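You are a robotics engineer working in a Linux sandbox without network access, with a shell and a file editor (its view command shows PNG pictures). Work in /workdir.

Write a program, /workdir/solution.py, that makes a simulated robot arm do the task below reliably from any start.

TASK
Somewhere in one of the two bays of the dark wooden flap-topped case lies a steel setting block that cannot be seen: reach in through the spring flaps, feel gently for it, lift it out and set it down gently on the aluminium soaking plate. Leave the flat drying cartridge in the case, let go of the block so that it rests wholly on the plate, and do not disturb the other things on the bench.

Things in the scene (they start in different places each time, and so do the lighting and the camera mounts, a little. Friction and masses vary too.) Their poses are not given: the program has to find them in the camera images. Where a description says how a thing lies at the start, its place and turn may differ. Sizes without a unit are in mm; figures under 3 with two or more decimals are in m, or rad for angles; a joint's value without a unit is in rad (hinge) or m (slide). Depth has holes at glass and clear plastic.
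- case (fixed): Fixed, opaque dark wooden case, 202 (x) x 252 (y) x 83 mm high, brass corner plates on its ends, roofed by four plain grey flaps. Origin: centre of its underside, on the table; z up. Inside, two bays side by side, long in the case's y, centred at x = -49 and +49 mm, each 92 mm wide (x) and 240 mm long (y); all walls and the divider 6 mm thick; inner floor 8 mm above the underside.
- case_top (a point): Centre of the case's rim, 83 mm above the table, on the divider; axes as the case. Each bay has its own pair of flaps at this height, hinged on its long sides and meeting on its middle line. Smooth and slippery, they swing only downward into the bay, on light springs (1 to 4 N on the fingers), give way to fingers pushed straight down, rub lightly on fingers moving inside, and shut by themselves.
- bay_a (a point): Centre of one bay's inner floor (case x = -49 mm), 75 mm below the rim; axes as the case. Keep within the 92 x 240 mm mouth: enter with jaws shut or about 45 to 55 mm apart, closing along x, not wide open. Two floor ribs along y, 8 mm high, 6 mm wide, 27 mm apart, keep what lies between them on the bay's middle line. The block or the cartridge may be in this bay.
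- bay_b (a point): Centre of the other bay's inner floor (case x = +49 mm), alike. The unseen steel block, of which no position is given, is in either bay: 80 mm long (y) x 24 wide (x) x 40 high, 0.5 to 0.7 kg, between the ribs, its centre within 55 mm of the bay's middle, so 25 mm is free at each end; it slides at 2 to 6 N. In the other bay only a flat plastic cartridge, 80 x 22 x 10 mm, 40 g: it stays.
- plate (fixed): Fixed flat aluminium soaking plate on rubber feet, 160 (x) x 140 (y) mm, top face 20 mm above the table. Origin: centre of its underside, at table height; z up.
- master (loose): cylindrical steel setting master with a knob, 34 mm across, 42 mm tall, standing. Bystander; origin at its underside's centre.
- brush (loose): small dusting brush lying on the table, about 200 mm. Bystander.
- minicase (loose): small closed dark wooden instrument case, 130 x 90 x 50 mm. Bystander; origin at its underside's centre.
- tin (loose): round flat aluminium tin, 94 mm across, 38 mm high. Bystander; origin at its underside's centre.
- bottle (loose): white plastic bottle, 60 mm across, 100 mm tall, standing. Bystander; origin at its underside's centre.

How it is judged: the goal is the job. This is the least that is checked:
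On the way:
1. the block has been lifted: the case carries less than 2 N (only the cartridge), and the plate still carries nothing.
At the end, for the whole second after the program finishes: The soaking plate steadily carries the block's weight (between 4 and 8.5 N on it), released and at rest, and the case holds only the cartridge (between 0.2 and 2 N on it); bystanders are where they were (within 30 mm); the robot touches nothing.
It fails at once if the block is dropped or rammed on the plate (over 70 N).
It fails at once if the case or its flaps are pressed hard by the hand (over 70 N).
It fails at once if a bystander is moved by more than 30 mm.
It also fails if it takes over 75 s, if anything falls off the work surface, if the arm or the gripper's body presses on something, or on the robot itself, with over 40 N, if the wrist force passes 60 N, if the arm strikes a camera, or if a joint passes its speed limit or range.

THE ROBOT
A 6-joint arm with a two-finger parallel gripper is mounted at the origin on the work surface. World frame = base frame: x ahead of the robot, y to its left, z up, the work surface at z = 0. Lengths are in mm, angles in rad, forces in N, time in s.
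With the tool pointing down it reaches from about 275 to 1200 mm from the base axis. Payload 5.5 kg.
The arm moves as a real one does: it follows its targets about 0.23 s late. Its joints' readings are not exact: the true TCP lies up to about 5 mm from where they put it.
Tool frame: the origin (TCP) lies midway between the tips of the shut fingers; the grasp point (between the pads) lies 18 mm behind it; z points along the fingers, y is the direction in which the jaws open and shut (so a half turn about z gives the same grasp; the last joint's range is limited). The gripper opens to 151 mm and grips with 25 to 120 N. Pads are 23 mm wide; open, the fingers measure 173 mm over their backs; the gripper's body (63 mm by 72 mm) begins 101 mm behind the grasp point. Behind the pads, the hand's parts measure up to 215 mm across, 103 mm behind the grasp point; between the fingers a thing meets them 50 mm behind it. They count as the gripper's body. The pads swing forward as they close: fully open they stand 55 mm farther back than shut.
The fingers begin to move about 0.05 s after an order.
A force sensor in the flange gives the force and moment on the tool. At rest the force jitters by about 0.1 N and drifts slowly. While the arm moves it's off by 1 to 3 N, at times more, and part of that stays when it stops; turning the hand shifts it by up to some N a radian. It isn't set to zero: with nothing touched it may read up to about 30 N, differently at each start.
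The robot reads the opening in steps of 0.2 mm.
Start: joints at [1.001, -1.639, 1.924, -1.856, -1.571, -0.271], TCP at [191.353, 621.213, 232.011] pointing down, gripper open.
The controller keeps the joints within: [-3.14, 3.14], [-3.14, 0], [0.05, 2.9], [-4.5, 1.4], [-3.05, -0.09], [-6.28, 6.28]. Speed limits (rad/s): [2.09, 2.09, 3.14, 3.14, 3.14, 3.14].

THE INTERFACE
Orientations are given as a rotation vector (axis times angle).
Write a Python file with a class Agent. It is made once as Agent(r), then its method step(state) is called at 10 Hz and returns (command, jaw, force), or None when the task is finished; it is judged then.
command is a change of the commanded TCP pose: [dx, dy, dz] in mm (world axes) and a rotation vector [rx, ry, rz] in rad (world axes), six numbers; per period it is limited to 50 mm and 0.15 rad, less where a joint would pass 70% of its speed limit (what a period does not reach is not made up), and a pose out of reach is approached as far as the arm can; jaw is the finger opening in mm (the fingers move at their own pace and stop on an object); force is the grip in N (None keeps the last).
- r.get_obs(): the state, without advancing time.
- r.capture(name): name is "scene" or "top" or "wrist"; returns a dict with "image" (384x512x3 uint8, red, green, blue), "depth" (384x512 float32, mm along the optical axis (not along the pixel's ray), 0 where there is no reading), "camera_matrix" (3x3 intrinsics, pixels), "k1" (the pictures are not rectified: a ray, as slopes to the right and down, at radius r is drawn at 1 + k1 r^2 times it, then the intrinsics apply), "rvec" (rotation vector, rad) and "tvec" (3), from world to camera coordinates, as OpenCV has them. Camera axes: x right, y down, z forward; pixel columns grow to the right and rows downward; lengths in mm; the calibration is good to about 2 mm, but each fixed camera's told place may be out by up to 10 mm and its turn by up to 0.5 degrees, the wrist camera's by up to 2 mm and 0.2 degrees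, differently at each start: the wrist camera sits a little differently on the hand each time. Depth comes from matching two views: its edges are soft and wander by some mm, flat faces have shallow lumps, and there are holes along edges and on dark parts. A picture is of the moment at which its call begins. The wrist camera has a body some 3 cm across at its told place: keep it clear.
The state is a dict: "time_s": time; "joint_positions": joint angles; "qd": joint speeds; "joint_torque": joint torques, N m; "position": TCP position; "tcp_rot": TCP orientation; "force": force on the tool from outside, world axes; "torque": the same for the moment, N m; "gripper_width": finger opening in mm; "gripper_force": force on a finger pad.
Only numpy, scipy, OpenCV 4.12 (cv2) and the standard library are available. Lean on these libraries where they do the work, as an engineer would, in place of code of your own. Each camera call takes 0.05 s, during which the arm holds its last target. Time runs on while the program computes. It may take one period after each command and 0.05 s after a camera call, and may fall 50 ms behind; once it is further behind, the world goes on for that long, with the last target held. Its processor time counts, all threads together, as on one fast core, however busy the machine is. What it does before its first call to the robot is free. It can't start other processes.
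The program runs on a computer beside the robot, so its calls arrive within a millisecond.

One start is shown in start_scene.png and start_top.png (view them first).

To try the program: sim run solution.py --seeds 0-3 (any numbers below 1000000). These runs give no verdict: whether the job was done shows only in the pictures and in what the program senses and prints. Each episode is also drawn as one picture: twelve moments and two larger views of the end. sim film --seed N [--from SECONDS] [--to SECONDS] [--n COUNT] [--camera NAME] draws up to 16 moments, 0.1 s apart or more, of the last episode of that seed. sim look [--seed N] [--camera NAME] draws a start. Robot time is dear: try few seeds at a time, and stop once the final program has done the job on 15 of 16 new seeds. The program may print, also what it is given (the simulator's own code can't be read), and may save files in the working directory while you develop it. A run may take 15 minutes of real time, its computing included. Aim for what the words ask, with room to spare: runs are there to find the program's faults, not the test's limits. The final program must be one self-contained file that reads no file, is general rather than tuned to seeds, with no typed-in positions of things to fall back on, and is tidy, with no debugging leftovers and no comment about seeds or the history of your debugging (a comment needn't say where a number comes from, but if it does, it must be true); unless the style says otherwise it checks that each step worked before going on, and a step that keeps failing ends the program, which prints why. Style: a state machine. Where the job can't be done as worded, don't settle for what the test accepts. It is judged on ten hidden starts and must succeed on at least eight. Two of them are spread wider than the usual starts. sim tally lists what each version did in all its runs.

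View /workdir/start_scene.png

View /workdir/start_top.png

```bash
cd /workdir; ls -la; sim --help; sim run --help; sim look --help; sim film --help; nproc; python3 -c "import cv2,scipy,numpy;print(cv2.__version__,scipy.__version__,numpy.__version__)"; python3 -c "import matplotlib"
```

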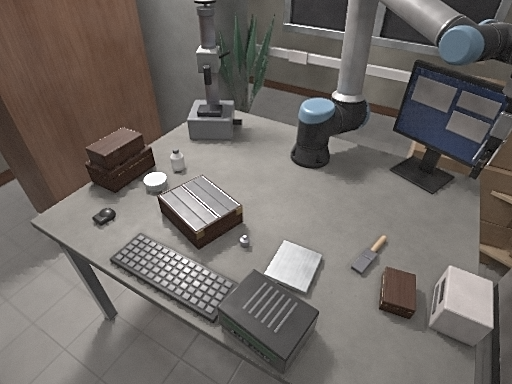

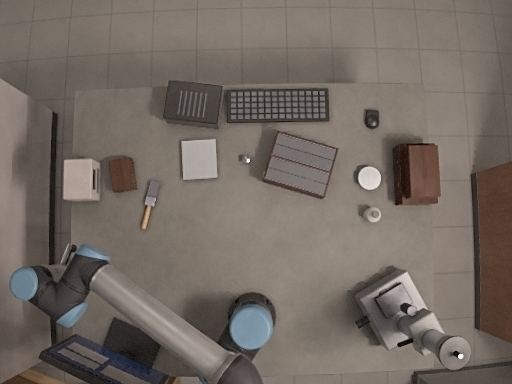

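```text
total 548
drwxr-xr-x  3 agent agent   4096 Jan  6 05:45 .
drwxr-xr-x 23 root  root    4096 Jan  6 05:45 ..
drwxr-xr-x  2 agent agent   4096 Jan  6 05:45 pics
-rw-r--r--  1 agent agent 296335 Jan  1  1970 start_scene.png
-rw-r--r--  1 agent agent 247467 Jan  1  1970 start_top.png
usage: sim [-h] {run,look,film,tally} ...

positional arguments:
  {run,look,film,tally}

options:
  -h, --help            show this help message and exit
usage: sim run [-h] [--seeds SEEDS] [--film] program

positional arguments:
  program

options:
  -h, --help     show this help message and exit
  --seeds SEEDS
  --film
usage: sim look [-h] [--seed SEED] [--camera CAMERA]

options:
  -h, --help       show this help message and exit
  --seed SEED
  --camera CAMERA
usage: sim film [-h] [--seed SEED] [--from START] [--to STOP] [--n N]
                [--camera CAMERA]

options:
  -h, --help       show this help message and exit
  --seed SEED
  --from START
  --to STOP
  --n N
  --camera CAMERA
4
4.12.0 1.16.1 2.3.5
Traceback (most recent call last):
  File "<string>", line 1, in <module>
    import matplotlib
ModuleNotFoundError: No module named 'matplotlib'
```

```bash
cd /workdir; for s in 1 2 3 4 5 6; do sim look --seed $s --camera top; done; sim look --seed 1 --camera wrist; ls pics; sim tally
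```

```text
picture: /workdir/pics/look_1.png
picture: /workdir/pics/look_2.png
picture: /workdir/pics/look_3.png
picture: /workdir/pics/look_4.png
picture: /workdir/pics/look_5.png
picture: /workdir/pics/look_6.png
picture: /workdir/pics/look_7.png
look_1.png
look_2.png
look_3.png
look_4.png
look_5.png
look_6.png
look_7.png
no runs yet
```

```bash
cd /workdir; python3 -c "
import cv2,numpy as np
ims=[cv2.imread(f'pics/look_{i}.png') for i in range(1,8)]
print([i.shape for i in ims])
ims=[cv2.resize(i,(512,384)) for i in ims]
ims+= [ims[0]*0]*2
cv2.imwrite('m.png',np.vstack([np.hstack(ims[i:i+3]) for i in (0,3,6)]))"
```

View /workdir/m.png

```text
[(384, 512, 3), (384, 512, 3), (384, 512, 3), (384, 512, 3), (384, 512, 3), (384, 512, 3), (384, 512, 3)]
```

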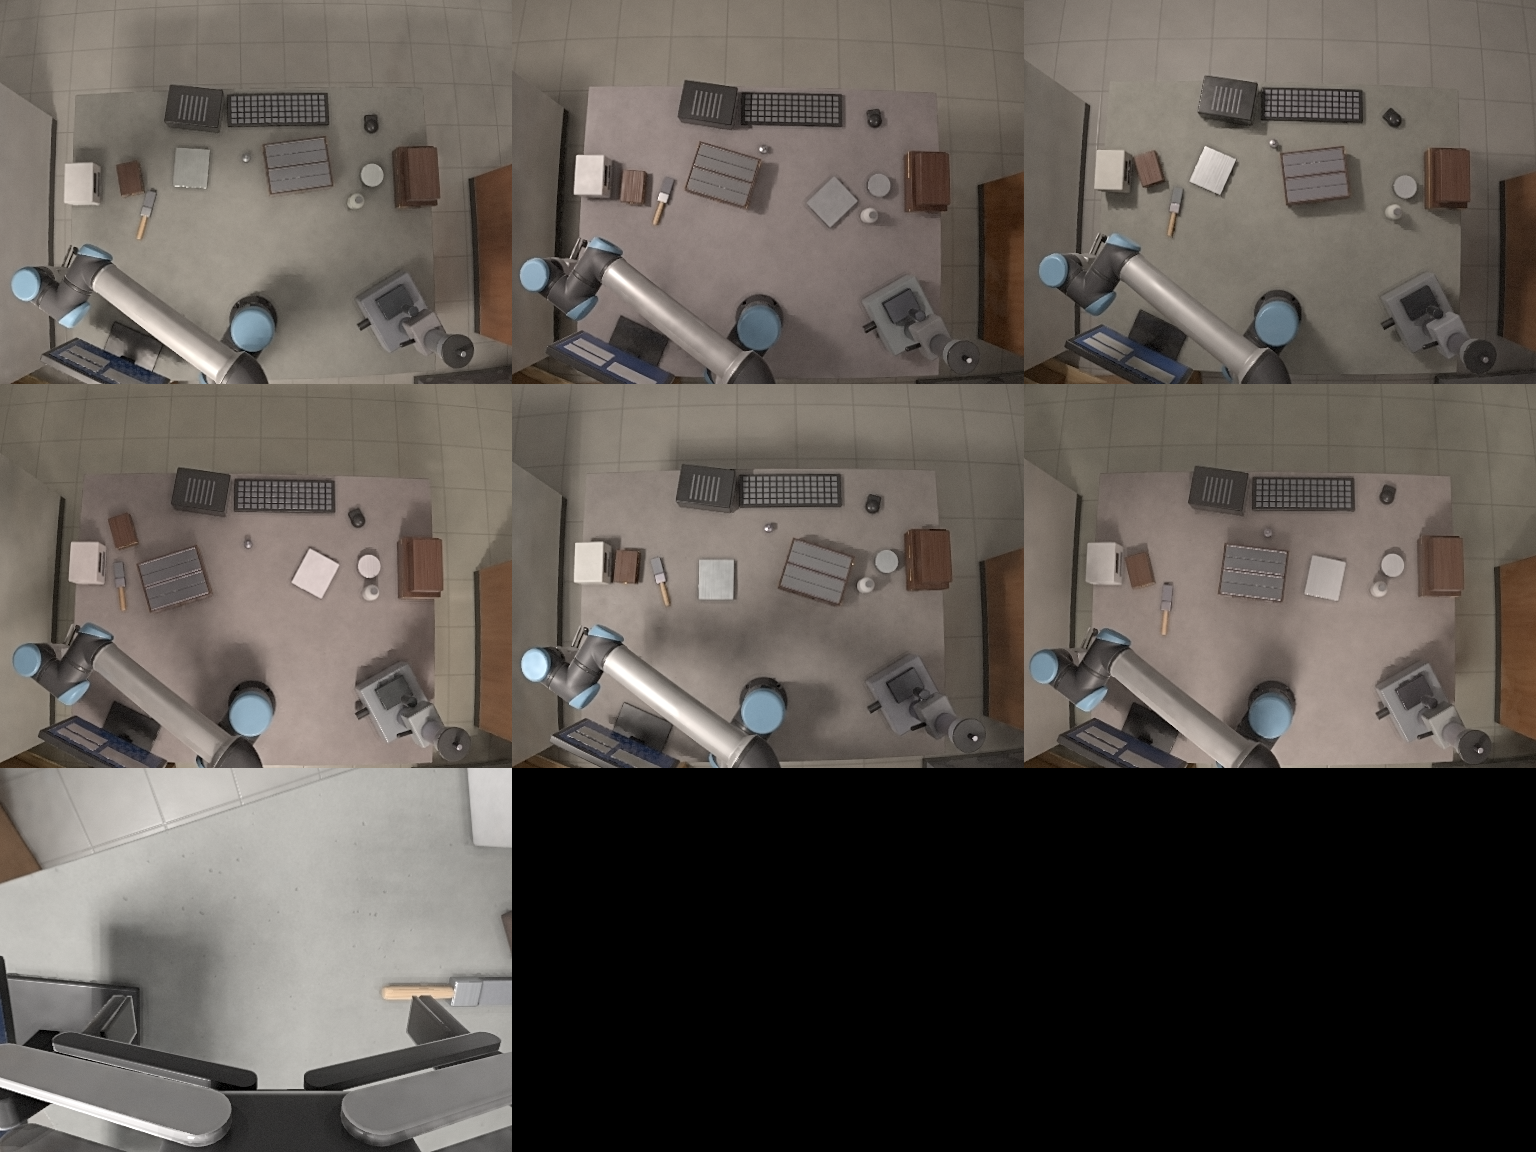

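```bash
cd /workdir; mkdir -p data; cat > probe0.py <<'E'
import numpy as np, pickle, glob
class Agent:
    def __init__(s,r):
        s.r=r
    def step(s,st):
        d={n:s.r.capture(n) for n in ('top','scene','wrist')}
        d['st']=st
        n=len(glob.glob('/workdir/data/s_*.pkl'))
        pickle.dump(d,open(f'/workdir/data/s_{n}.pkl','wb'))
        print(st)
        for k in ('top','scene','wrist'): print(k,{a:b for a,b in d[k].items() if a not in('image','depth')})
        return None
E
sim run probe0.py --seeds 0; ls data
```

```text
seed 0: ran (1.45 s)
  peaks (forces smoothed over 0.04 s; joint_speed as a share of its limit): {'wrist_N': 0.03, 'joint_speed': 0.0}
  printed:
    {'time_s': 0.0, 'joint_positions': array([ 1.00097988, -1.63871104,  1.92423847, -1.8562922 , -1.57080117,
           -0.27105244]), 'qd': array([ 0.00041346, -0.00019531, -0.00042054, -0.00099596,  0.0006007 ,
           -0.00020768]), 'joint_torque': array([ 1.01999809e-02, -4.04330118e+01, -4.72451760e+01, -4.55929816e+00,
           -1.41932188e-02,  4.21687410e-03]), 'position': array([191.3520544 , 621.18714774, 231.99115858]), 'tcp_rot': array([ 2.52729969e+00,  1.86608185e+00, -4.35861585e-05]), 'force': array([  8.05394109,  15.63905612, -26.2055852 ]), 'torque': array([ 0.39455456, -0.48267366, -0.1659531 ]), 'gripper_force': 0.0, 'gripper_width': 150.87800000000001}
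    top {'camera_matrix': array([[483.92969873,   0.        , 255.30379174],
           [  0.        , 483.92969873, 194.1075365 ],
           [  0.        ,   0.        ,   1.        ]]), 'k1': -0.20259078116031567, 'rvec': array([ 2.15816407, -2.18024138,  0.11183671]), 'tvec': array([ -19.87643818,  497.10712384, 1884.77250773])}
    scene {'camera_matrix': array([[306.81410565,   0.        , 256.99952188],
           [  0.        , 306.81410565, 197.56610261],
           [  0.        ,   0.        ,   1.        ]]), 'k1': -0.044124078199865385, 'rvec': array([ 1.28101036,  2.20117483, -0.96217898]), 'tvec': array([ 239.04477586, -220.17866032, 1502.10855054])}
    wrist {'camera_matrix': array([[345.75948431,   0.        , 255.35680384],
           [  0.        , 345.75948431, 189.31078747],
           [  0.        ,   0.        ,   1.        ]]), 'k1': 0.0033586591757960465, 'rvec': array([-2.76021084,  0.41372614,  0.07297271]), 'tvec': array([  9.43452787, 539.64906307, 684.31661199])}
1 run
s_0.pkl
```

```bash
cd /workdir; sim run probe0.py --seeds 1-7 | grep seed; ls data; cat > viz.py <<'E'
import numpy as np,cv2,pickle
from scipy.spatial.transform import Rotation as Ro
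def cloud(c):
    h,w=c['depth'].shape
    u,v=np.meshgrid(np.arange(w),np.arange(h))
    n=cv2.undistortPoints(np.stack([u,v],-1).reshape(-1,1,2).astype(np.float32),c['camera_matrix'],np.array([c['k1'],0,0,0.])).reshape(h,w,2)
    P=np.dstack([n,np.ones((h,w))])*c['depth'][...,None]
    R=cv2.Rodrigues(c['rvec'])[0]
    return (P-c['tvec'])@R
def hm(c,lo=-20,hi=120):
    z=cloud(c)[...,2]
    im=cv2.applyColorMap(np.clip((z-lo)/(hi-lo)*255,0,255).astype(np.uint8),cv2.COLORMAP_TURBO)
    im[c['depth']==0]=0
    return im
if __name__=='__main__':
    rows=[]
    for i in range(8):
        d=pickle.load(open(f'data/s_{i}.pkl','rb'))
        rows.append(cv2.resize(hm(d['top'])[60:260,50:460],None,fx=2,fy=2,interpolation=0))
        for k in('top','scene','wrist'):
            c=d[k];R=cv2.Rodrigues(c['rvec'])[0];p=-R.T@c['tvec']
            if k=='wrist':
                Rt=Ro.from_rotvec(d['st']['tcp_rot']).as_matrix()
                print(k,Rt.T@(p-d['st']['position']),(Rt.T@R.T).round(3).tolist())
            else: print(k,p.round())
    cv2.imwrite('m.png',np.vstack([np.hstack(rows[i:i+2]) for i in (0,2,4,6)]))
E
python3 viz.py
```

View /workdir/m.png

```text
seed 1: ran (1.45 s)
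seed 2: ran (1.45 s)
seed 3: ran (1.45 s)
seed 4: ran (1.45 s)
seed 5: ran (1.45 s)
seed 6: ran (1.45 s)
seed 7: ran (1.45 s)
s_0.pkl
s_1.pkl
s_2.pkl
s_3.pkl
s_4.pkl
s_5.pkl
s_6.pkl
s_7.pkl
top [ 302.  -23. 1926.]
scene [1218.  400.  848.]
wrist [  93.14098906  -10.73970156 -223.23502333] [[0.001, -0.938, -0.346], [1.0, 0.001, 0.001], [-0.001, -0.346, 0.938]]
top [ 294.    5. 1953.]
scene [1236.  409.  830.]
wrist [  93.12757451  -10.70993377 -223.24220506] [[0.001, -0.938, -0.346], [1.0, 0.001, 0.001], [-0.001, -0.346, 0.938]]
top [ 307.  -12. 1953.]
scene [1236.  394.  831.]
wrist [  93.11860203  -10.71757946 -223.21450902] [[0.001, -0.938, -0.346], [1.0, 0.001, 0.001], [-0.001, -0.346, 0.938]]
top [ 279.  -10. 1944.]
scene [1222.  379.  806.]
wrist [  93.11926597  -10.73244752 -223.22138922] [[0.001, -0.938, -0.346], [1.0, 0.001, 0.001], [-0.001, -0.346, 0.938]]
top [ 281.  -24. 1945.]
scene [1234.  418.  834.]
wrist [  93.12914961  -10.72421004 -223.23652108] [[0.001, -0.938, -0.346], [1.0, 0.001, 0.001], [-0.001, -0.346, 0.938]]
top [ 291.    0. 1934.]
scene [1226.  390.  832.]
wrist [  93.12180815  -10.71494738 -223.20332827] [[0.001, -0.938, -0.346], [1.0, 0.001, 0.001], [-0.001, -0.346, 0.938]]
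top [ 317.  -25. 1939.]
scene [1220.  397.  840.]
wrist [  93.12997577  -10.75675469 -223.20460294] [[0.001, -0.938, -0.346], [1.0, 0.001, 0.001], [-0.001, -0.346, 0.938]]
top [ 275.  -22. 1929.]
scene [1211.  386.  806.]
wrist [  93.11383282  -10.74404776 -223.21411663] [[0.001, -0.938, -0.346], [1.0, 0.001, 0.001], [-0.001, -0.346, 0.938]]
```

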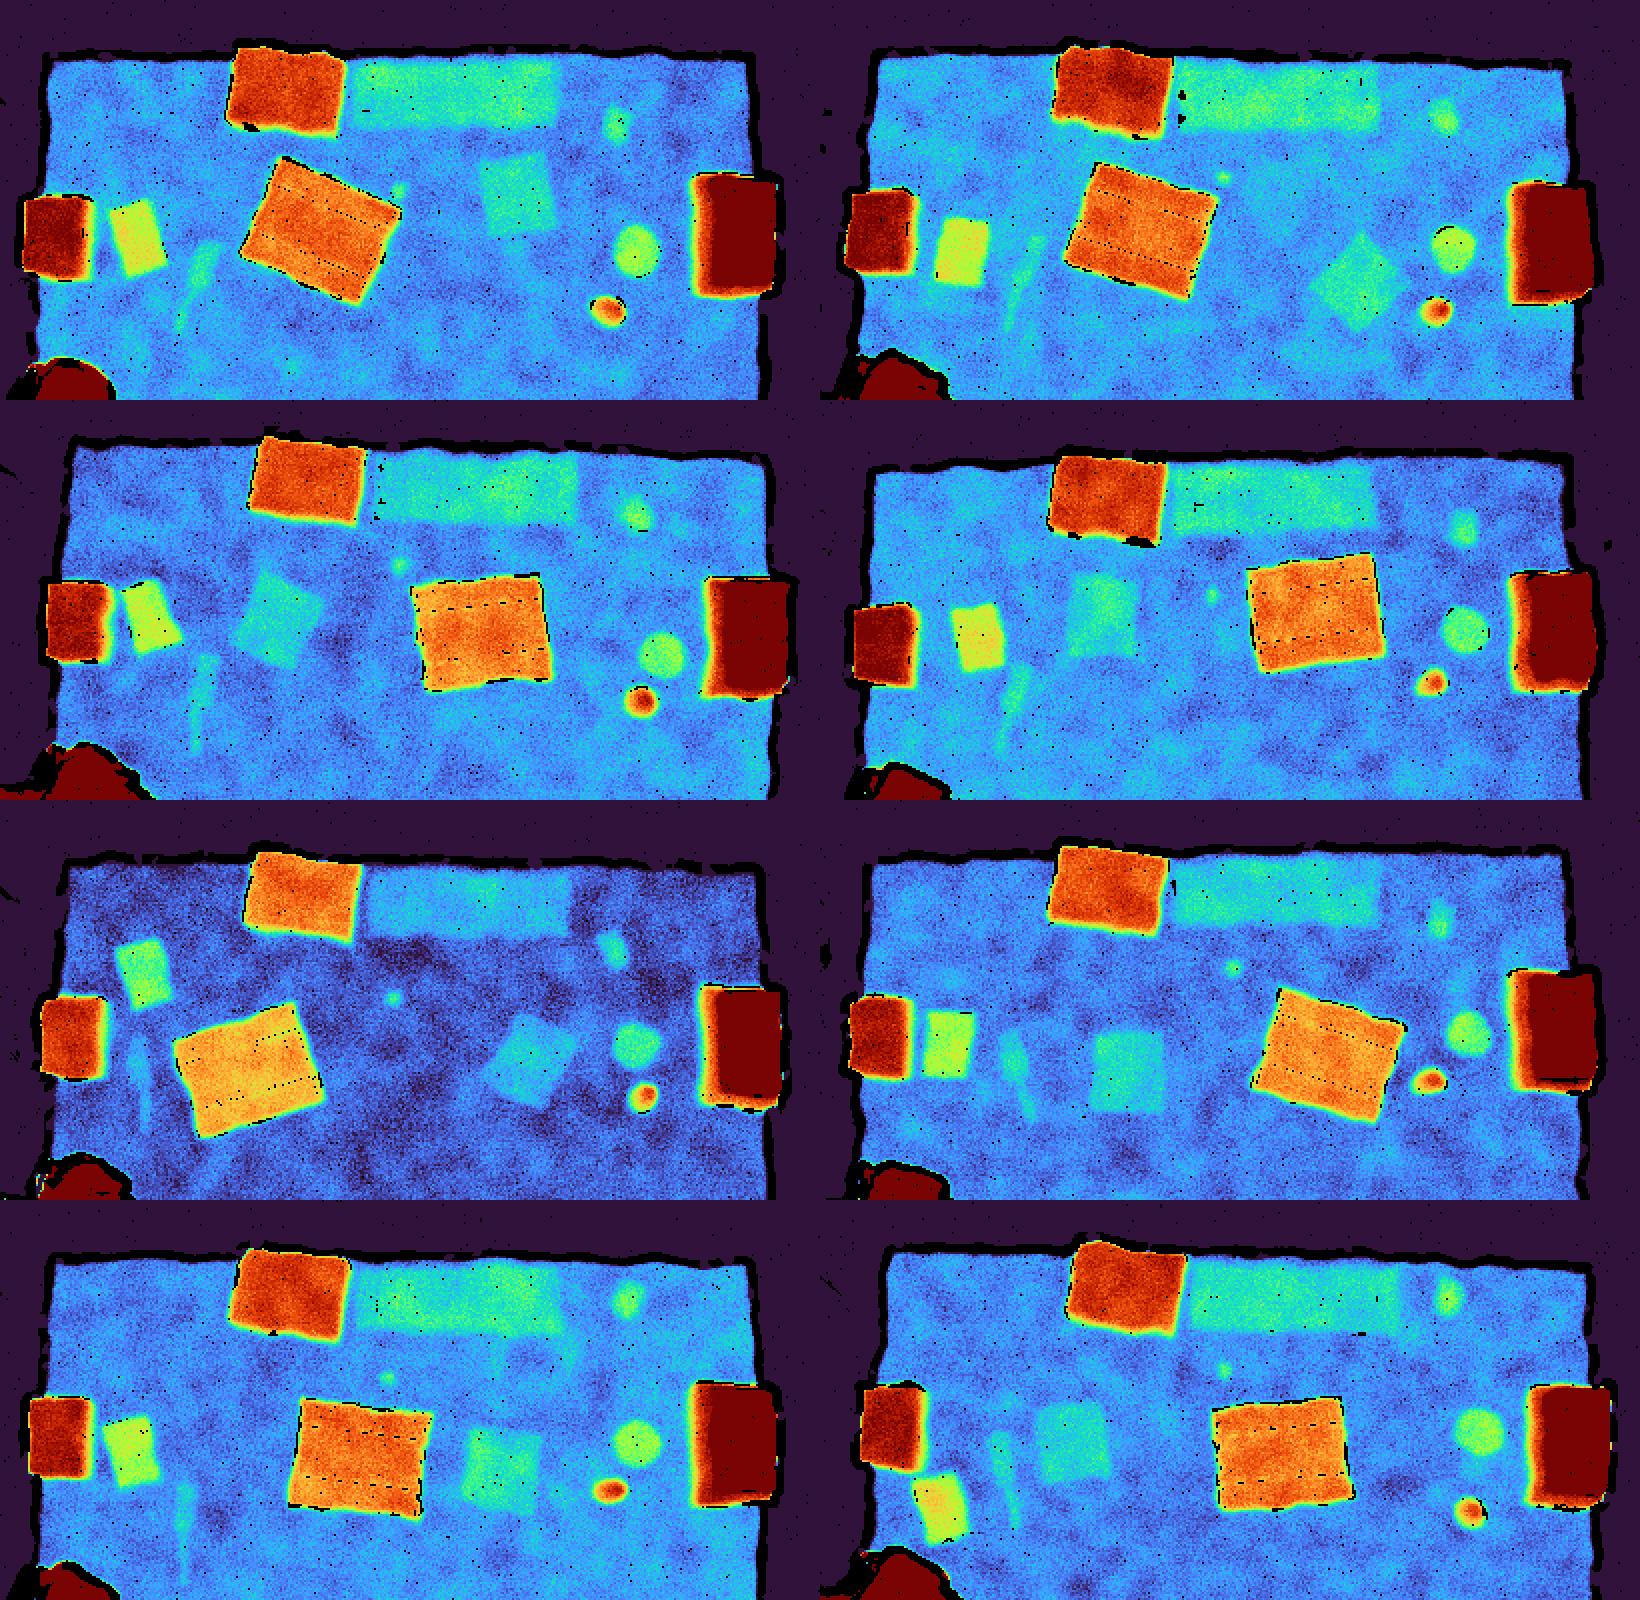

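```bash
cd /workdir; cat > per.py <<'E'
import cv2
import numpy as np
from collections import namedtuple

Box = namedtuple("Box", "length_x length_y height")
Pose = namedtuple("Pose", "xy yaw top")
CASE = Box(202.0, 252.0, 83.0)
PLATE = Box(160.0, 140.0, 20.0)
REACH = (275.0, 1200.0)

def rot2(a):
    return np.array([[np.cos(a), -np.sin(a)], [np.sin(a), np.cos(a)]])

def point_cloud(shot):
    rows, cols = np.nonzero(shot["depth"] > 0)
    drawn = (np.column_stack([cols, rows]) - shot["camera_matrix"][:2, 2]) / np.diag(shot["camera_matrix"])[:2]
    radius = np.linspace(0.0, 1.1, 200)
    stretch = 1.0 + shot["k1"] * radius ** 2
    rays = drawn / np.interp(np.hypot(*drawn.T), radius * stretch, stretch)[:, None]
    points = np.column_stack([rays, np.ones(len(rays))]) * shot["depth"][rows, cols, None]
    return (points - shot["tvec"]) @ cv2.Rodrigues(shot["rvec"])[0]

def table_plane(points):
    near = points[np.abs(points[:, 2]) < 30.0][::7]
    design = np.column_stack([near[:, :2], np.ones(len(near))])
    plane = np.array([0.0, 0.0, np.median(near[:, 2])])
    for band in (15.0, 10.0, 7.0, 7.0):
        keep = np.abs(near[:, 2] - design @ plane) < band
        plane = np.linalg.lstsq(design[keep], near[keep, 2], rcond=None)[0]
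    return plane

def height_map(points, corner, size, cell):
    index = np.floor((points[:, :2] - corner) / cell + 0.5).astype(int)
    inside = np.all((index >= 0) & (index < size), axis=1)
    flat = index[inside, 1] * size[0] + index[inside, 0]
    def splat(weights):
        grid = np.bincount(flat, weights, size[0] * size[1]).reshape(size[1], size[0])
        return cv2.GaussianBlur(grid.astype(np.float32), (0, 0), 1.0)
    count = splat(None)
    return np.where(count > 0.05, splat(points[inside, 2]) / np.maximum(count, 0.05), np.nan)

def match_box(heights, corner, cell, box, yaws, count=1):
    tol = 5.0 + 0.1 * box.height
    on_top = np.nan_to_num(np.exp(-0.5 * ((heights - box.height) / tol) ** 2)).astype(np.float32)
    lower = np.nan_to_num(np.clip(1.5 - 2.0 * heights / box.height, 0, 1)).astype(np.float32)
    half = int((np.hypot(box.length_x, box.length_y) / 2 + 30) / cell)
    grid = np.dstack(np.meshgrid(*[np.arange(-half, half + 1) * cell] * 2))
    scores = []
    for yaw in yaws:
        out = (np.abs(grid @ rot2(yaw)) - np.array(box[:2]) / 2).max(axis=2)
        face = np.clip(0.5 - out / cell, 0, 1)
        ring = np.clip((20 - out) / cell, 0, 1) - face
        f, r = (cv2.filter2D(m, -1, (k / k.sum()).astype(np.float32), borderType=cv2.BORDER_CONSTANT) for m, k in ((on_top, face), (lower, ring)))
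        scores.append(f * r)
    scores = np.array(scores)
    best, turn = scores.max(0), scores.argmax(0)
    found = []
    for _ in range(count):
        _, score, _, (col, row) = cv2.minMaxLoc(best)
        found.append((score, corner + cell * np.array([col, row]), yaws[turn[row, col]]))
        cv2.circle(best, (col, row), int(box.length_x / 2 / cell), 0, -1)
    return found

def survey(shot):
    p = point_cloud(shot)
    r = np.hypot(*p[:, :2].T)
    p = p[(r > 150) & (r < REACH[1]) & (p[:, 2] > -40)]
    pl = table_plane(p)
    p[:, 2] -= p[:, :2] @ pl[:2] + pl[2]
    corner = p[:, :2].min(0); cell = 6.0
    size = (np.ptp(p[:, :2], axis=0) / cell).astype(int) + 1
    h = height_map(p, corner, size, cell)
    yaws = np.radians(np.arange(-90, 90, 5))
    return [match_box(h, corner, cell, b, yaws, 3) for b in (CASE, PLATE)]

if __name__ == '__main__':
    import pickle, time
    for i in range(8):
        d = pickle.load(open(f'data/s_{i}.pkl', 'rb'))
        for cam in ('top','scene'):
            t = time.process_time(); res = survey(d[cam]); t = time.process_time() - t
            print(i, cam, round(t, 2))
            for f in res: print('   ', [(round(s, 2), xy.round().tolist(), round(np.degrees(y))) for s, xy, y in f])
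E
python3 per.py
```

```text
0 top 1.26
    [(0.64, [570.0, 152.0], -25), (0.41, [840.0, 224.0], 0), (0.38, [612.0, 242.0], -25)]
    [(0.79, [642.0, -238.0], 10), (0.52, [852.0, -262.0], -5), (0.5, [858.0, 2.0], -90)]
0 scene 2.08
    [(0.53, [551.0, 186.0], 65), (0.5, [821.0, 210.0], -5), (0.47, [503.0, 96.0], 60)]
    [(0.74, [629.0, -246.0], 10), (0.65, [839.0, -252.0], -90), (0.49, [839.0, -168.0], -90)]
1 top 1.18
    [(0.64, [575.0, 156.0], -15), (0.38, [611.0, 246.0], 80), (0.37, [851.0, 228.0], -5)]
    [(0.74, [479.0, -282.0], -45), (0.6, [863.0, -246.0], -90), (0.53, [857.0, 6.0], 85)]
1 scene 2.09
    [(0.52, [827.0, 219.0], -5), (0.48, [545.0, 195.0], 75), (0.44, [515.0, 99.0], 75)]
    [(0.68, [461.0, -279.0], -45), (0.66, [845.0, -249.0], -90), (0.5, [845.0, -153.0], -90)]
2 top 1.14
    [(0.65, [550.0, -149.0], 10), (0.4, [832.0, 211.0], -5), (0.37, [562.0, -245.0], 5)]
    [(0.71, [568.0, 271.0], -25), (0.59, [856.0, -275.0], 0), (0.55, [850.0, -5.0], 85)]
2 scene 2.13
    [(0.52, [834.0, 212.0], -5), (0.45, [558.0, -130.0], 10), (0.36, [534.0, -226.0], -45)]
    [(0.75, [564.0, 272.0], -20), (0.66, [852.0, -256.0], -90), (0.5, [852.0, -172.0], -90)]
3 top 1.17
    [(0.68, [598.0, -172.0], 5), (0.41, [820.0, 242.0], -5), (0.38, [586.0, -76.0], 5)]
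    [(0.63, [604.0, 260.0], 0), (0.62, [838.0, -226.0], -90), (0.48, [838.0, -64.0], -5)]
3 scene 2.05
    [(0.53, [836.0, 212.0], -5), (0.45, [614.0, -178.0], 5), (0.38, [602.0, -274.0], -40)]
    [(0.77, [614.0, 236.0], -5), (0.64, [854.0, -256.0], -90), (0.49, [854.0, -40.0], 0)]
4 top 1.13
    [(0.64, [487.0, 320.0], 20), (0.39, [829.0, 224.0], 0), (0.38, [451.0, 410.0], 20)]
    [(0.68, [511.0, -244.0], -35), (0.62, [841.0, -250.0], -90), (0.56, [841.0, 2.0], -90)]
4 scene 2.25
    [(0.53, [828.0, 212.0], -5), (0.47, [492.0, 326.0], 15), (0.37, [480.0, 230.0], -45)]
    [(0.68, [516.0, -250.0], -25), (0.63, [846.0, -256.0], -90), (0.49, [846.0, -40.0], -90)]
5 top 1.21
    [(0.68, [502.0, -215.0], -20), (0.39, [832.0, 217.0], -5), (0.37, [538.0, -125.0], -20)]
    [(0.73, [484.0, 187.0], 0), (0.57, [844.0, -251.0], 85), (0.53, [850.0, 1.0], -90)]
5 scene 2.14
    [(0.52, [832.0, 206.0], -5), (0.48, [496.0, -178.0], 70), (0.36, [460.0, -268.0], 70)]
    [(0.76, [484.0, 176.0], 0), (0.65, [850.0, -262.0], -90), (0.5, [850.0, -106.0], -90)]
6 top 1.22
    [(0.7, [515.0, 68.0], -5), (0.41, [839.0, 218.0], 0), (0.38, [521.0, 164.0], -5)]
    [(0.67, [497.0, -208.0], -10), (0.56, [845.0, -4.0], 85), (0.53, [851.0, -262.0], 5)]
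6 scene 2.22
    [(0.52, [836.0, 214.0], -5), (0.47, [506.0, 106.0], 80), (0.42, [488.0, 10.0], 85)]
    [(0.7, [506.0, -212.0], -10), (0.66, [860.0, -254.0], -90), (0.5, [860.0, -164.0], -90)]
7 top 1.2
    [(0.7, [523.0, -97.0], 5), (0.39, [535.0, -193.0], 5), (0.39, [517.0, -1.0], 5)]
    [(0.74, [541.0, 317.0], 10), (0.59, [853.0, -259.0], -90), (0.5, [853.0, 17.0], -5)]
7 scene 2.04
    [(0.51, [824.0, 216.0], -5), (0.45, [524.0, -84.0], 5), (0.35, [476.0, -168.0], -80)]
    [(0.76, [530.0, 330.0], 10), (0.66, [842.0, -252.0], -90), (0.5, [842.0, -162.0], -90)]
```

```bash
cd /workdir; python3 - <<'E'
s=open('per.py').read()
a=s.index('def match_box'); b=s.index('def survey')
s=s[:a]+'''def match_box(heights, corner, cell, box, yaws, count=1):
    tol = 6.0 + 0.1 * box.height
    on_top = np.exp(-0.5 * ((heights - box.height) / tol) ** 2)
    lower = np.clip(1.5 - 2.0 * heights / box.height, 0, 1)
    maps = np.nan_to_num(np.dstack([on_top, lower])).astype(np.float32)
    rows, cols = heights.shape
    side = int(np.hypot(rows, cols))
    nx, ny, strip = (int((n - 8) / cell) | 1 for n in (box.length_x, box.length_y, 24))
    dx, dy = (round((n / 2 + 16) / cell) for n in box[:2])
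    best = np.zeros((rows, cols), np.float32)
    turn = np.zeros((rows, cols))
    for yaw in yaws:
        warp = cv2.getRotationMatrix2D((cols / 2, rows / 2), np.degrees(yaw), 1.0)
        warp[:, 2] += (side - cols) / 2, (side - rows) / 2
        face, around = cv2.split(cv2.warpAffine(maps, warp, (side, side)))
        ends, flanks = cv2.blur(around, (strip, ny)), cv2.blur(around, (nx, strip))
        clear = np.minimum.reduce([np.roll(ends, dx, 1), np.roll(ends, -dx, 1), np.roll(flanks, dy, 0), np.roll(flanks, -dy, 0)])
        score = cv2.warpAffine(cv2.blur(face, (nx, ny)) * clear, warp, (cols, rows), flags=cv2.WARP_INVERSE_MAP | cv2.INTER_LINEAR)
        turn[score > best] = yaw
        best = np.maximum(best, score)
    found = []
    for _ in range(count):
        _, score, _, (col, row) = cv2.minMaxLoc(best)
        found.append((score, corner + cell * np.array([col, row]), turn[row, col]))
        cv2.circle(best, (col, row), int(box.length_x / 2 / cell), 0, -1)
    return found

'''+s[b:]
s=s.replace("('top','scene')","('top',)")
open('per.py','w').write(s)
E
python3 per.py
```

```text
0 top 0.96
    [(0.84, [570.0, 152.0], -25), (0.24, [852.0, 212.0], -40), (0.22, [606.0, 242.0], 20)]
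    [(0.8, [648.0, -238.0], 10), (0.33, [852.0, -232.0], -55), (0.33, [858.0, -64.0], -50)]
1 top 1.01
    [(0.86, [575.0, 156.0], -15), (0.21, [581.0, 252.0], 40), (0.2, [563.0, 60.0], 35)]
    [(0.83, [479.0, -282.0], -45), (0.4, [863.0, -174.0], -50), (0.36, [857.0, -12.0], -55)]
2 top 0.93
    [(0.82, [550.0, -149.0], 5), (0.22, [856.0, 199.0], -40), (0.21, [586.0, -239.0], 60)]
    [(0.8, [568.0, 271.0], -25), (0.38, [844.0, -41.0], 50), (0.35, [850.0, -233.0], -45)]
3 top 0.95
    [(0.87, [598.0, -172.0], 5), (0.21, [586.0, -268.0], -50), (0.21, [604.0, -76.0], -45)]
    [(0.7, [604.0, 260.0], 5), (0.36, [838.0, -208.0], -55), (0.29, [838.0, -88.0], -55)]
4 top 0.97
    [(0.82, [487.0, 326.0], 20), (0.22, [493.0, 230.0], -35), (0.2, [451.0, 416.0], 60)]
    [(0.73, [517.0, -244.0], -25), (0.35, [829.0, -256.0], -60), (0.34, [835.0, 8.0], -40)]
5 top 0.93
    [(0.83, [502.0, -215.0], -20), (0.21, [850.0, 205.0], -40), (0.21, [496.0, -311.0], 35)]
    [(0.78, [484.0, 187.0], 0), (0.38, [844.0, -179.0], -55), (0.34, [850.0, -23.0], -40)]
6 top 0.94
    [(0.88, [515.0, 68.0], -5), (0.27, [857.0, 200.0], -35), (0.22, [521.0, -28.0], 45)]
    [(0.73, [491.0, -208.0], -10), (0.39, [839.0, -28.0], 50), (0.37, [845.0, -214.0], 55)]
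7 top 0.88
    [(0.86, [523.0, -97.0], 5), (0.22, [517.0, -193.0], -45), (0.21, [529.0, -1.0], -45)]
    [(0.81, [541.0, 317.0], 10), (0.38, [853.0, -253.0], 50), (0.36, [847.0, -79.0], -50)]
```

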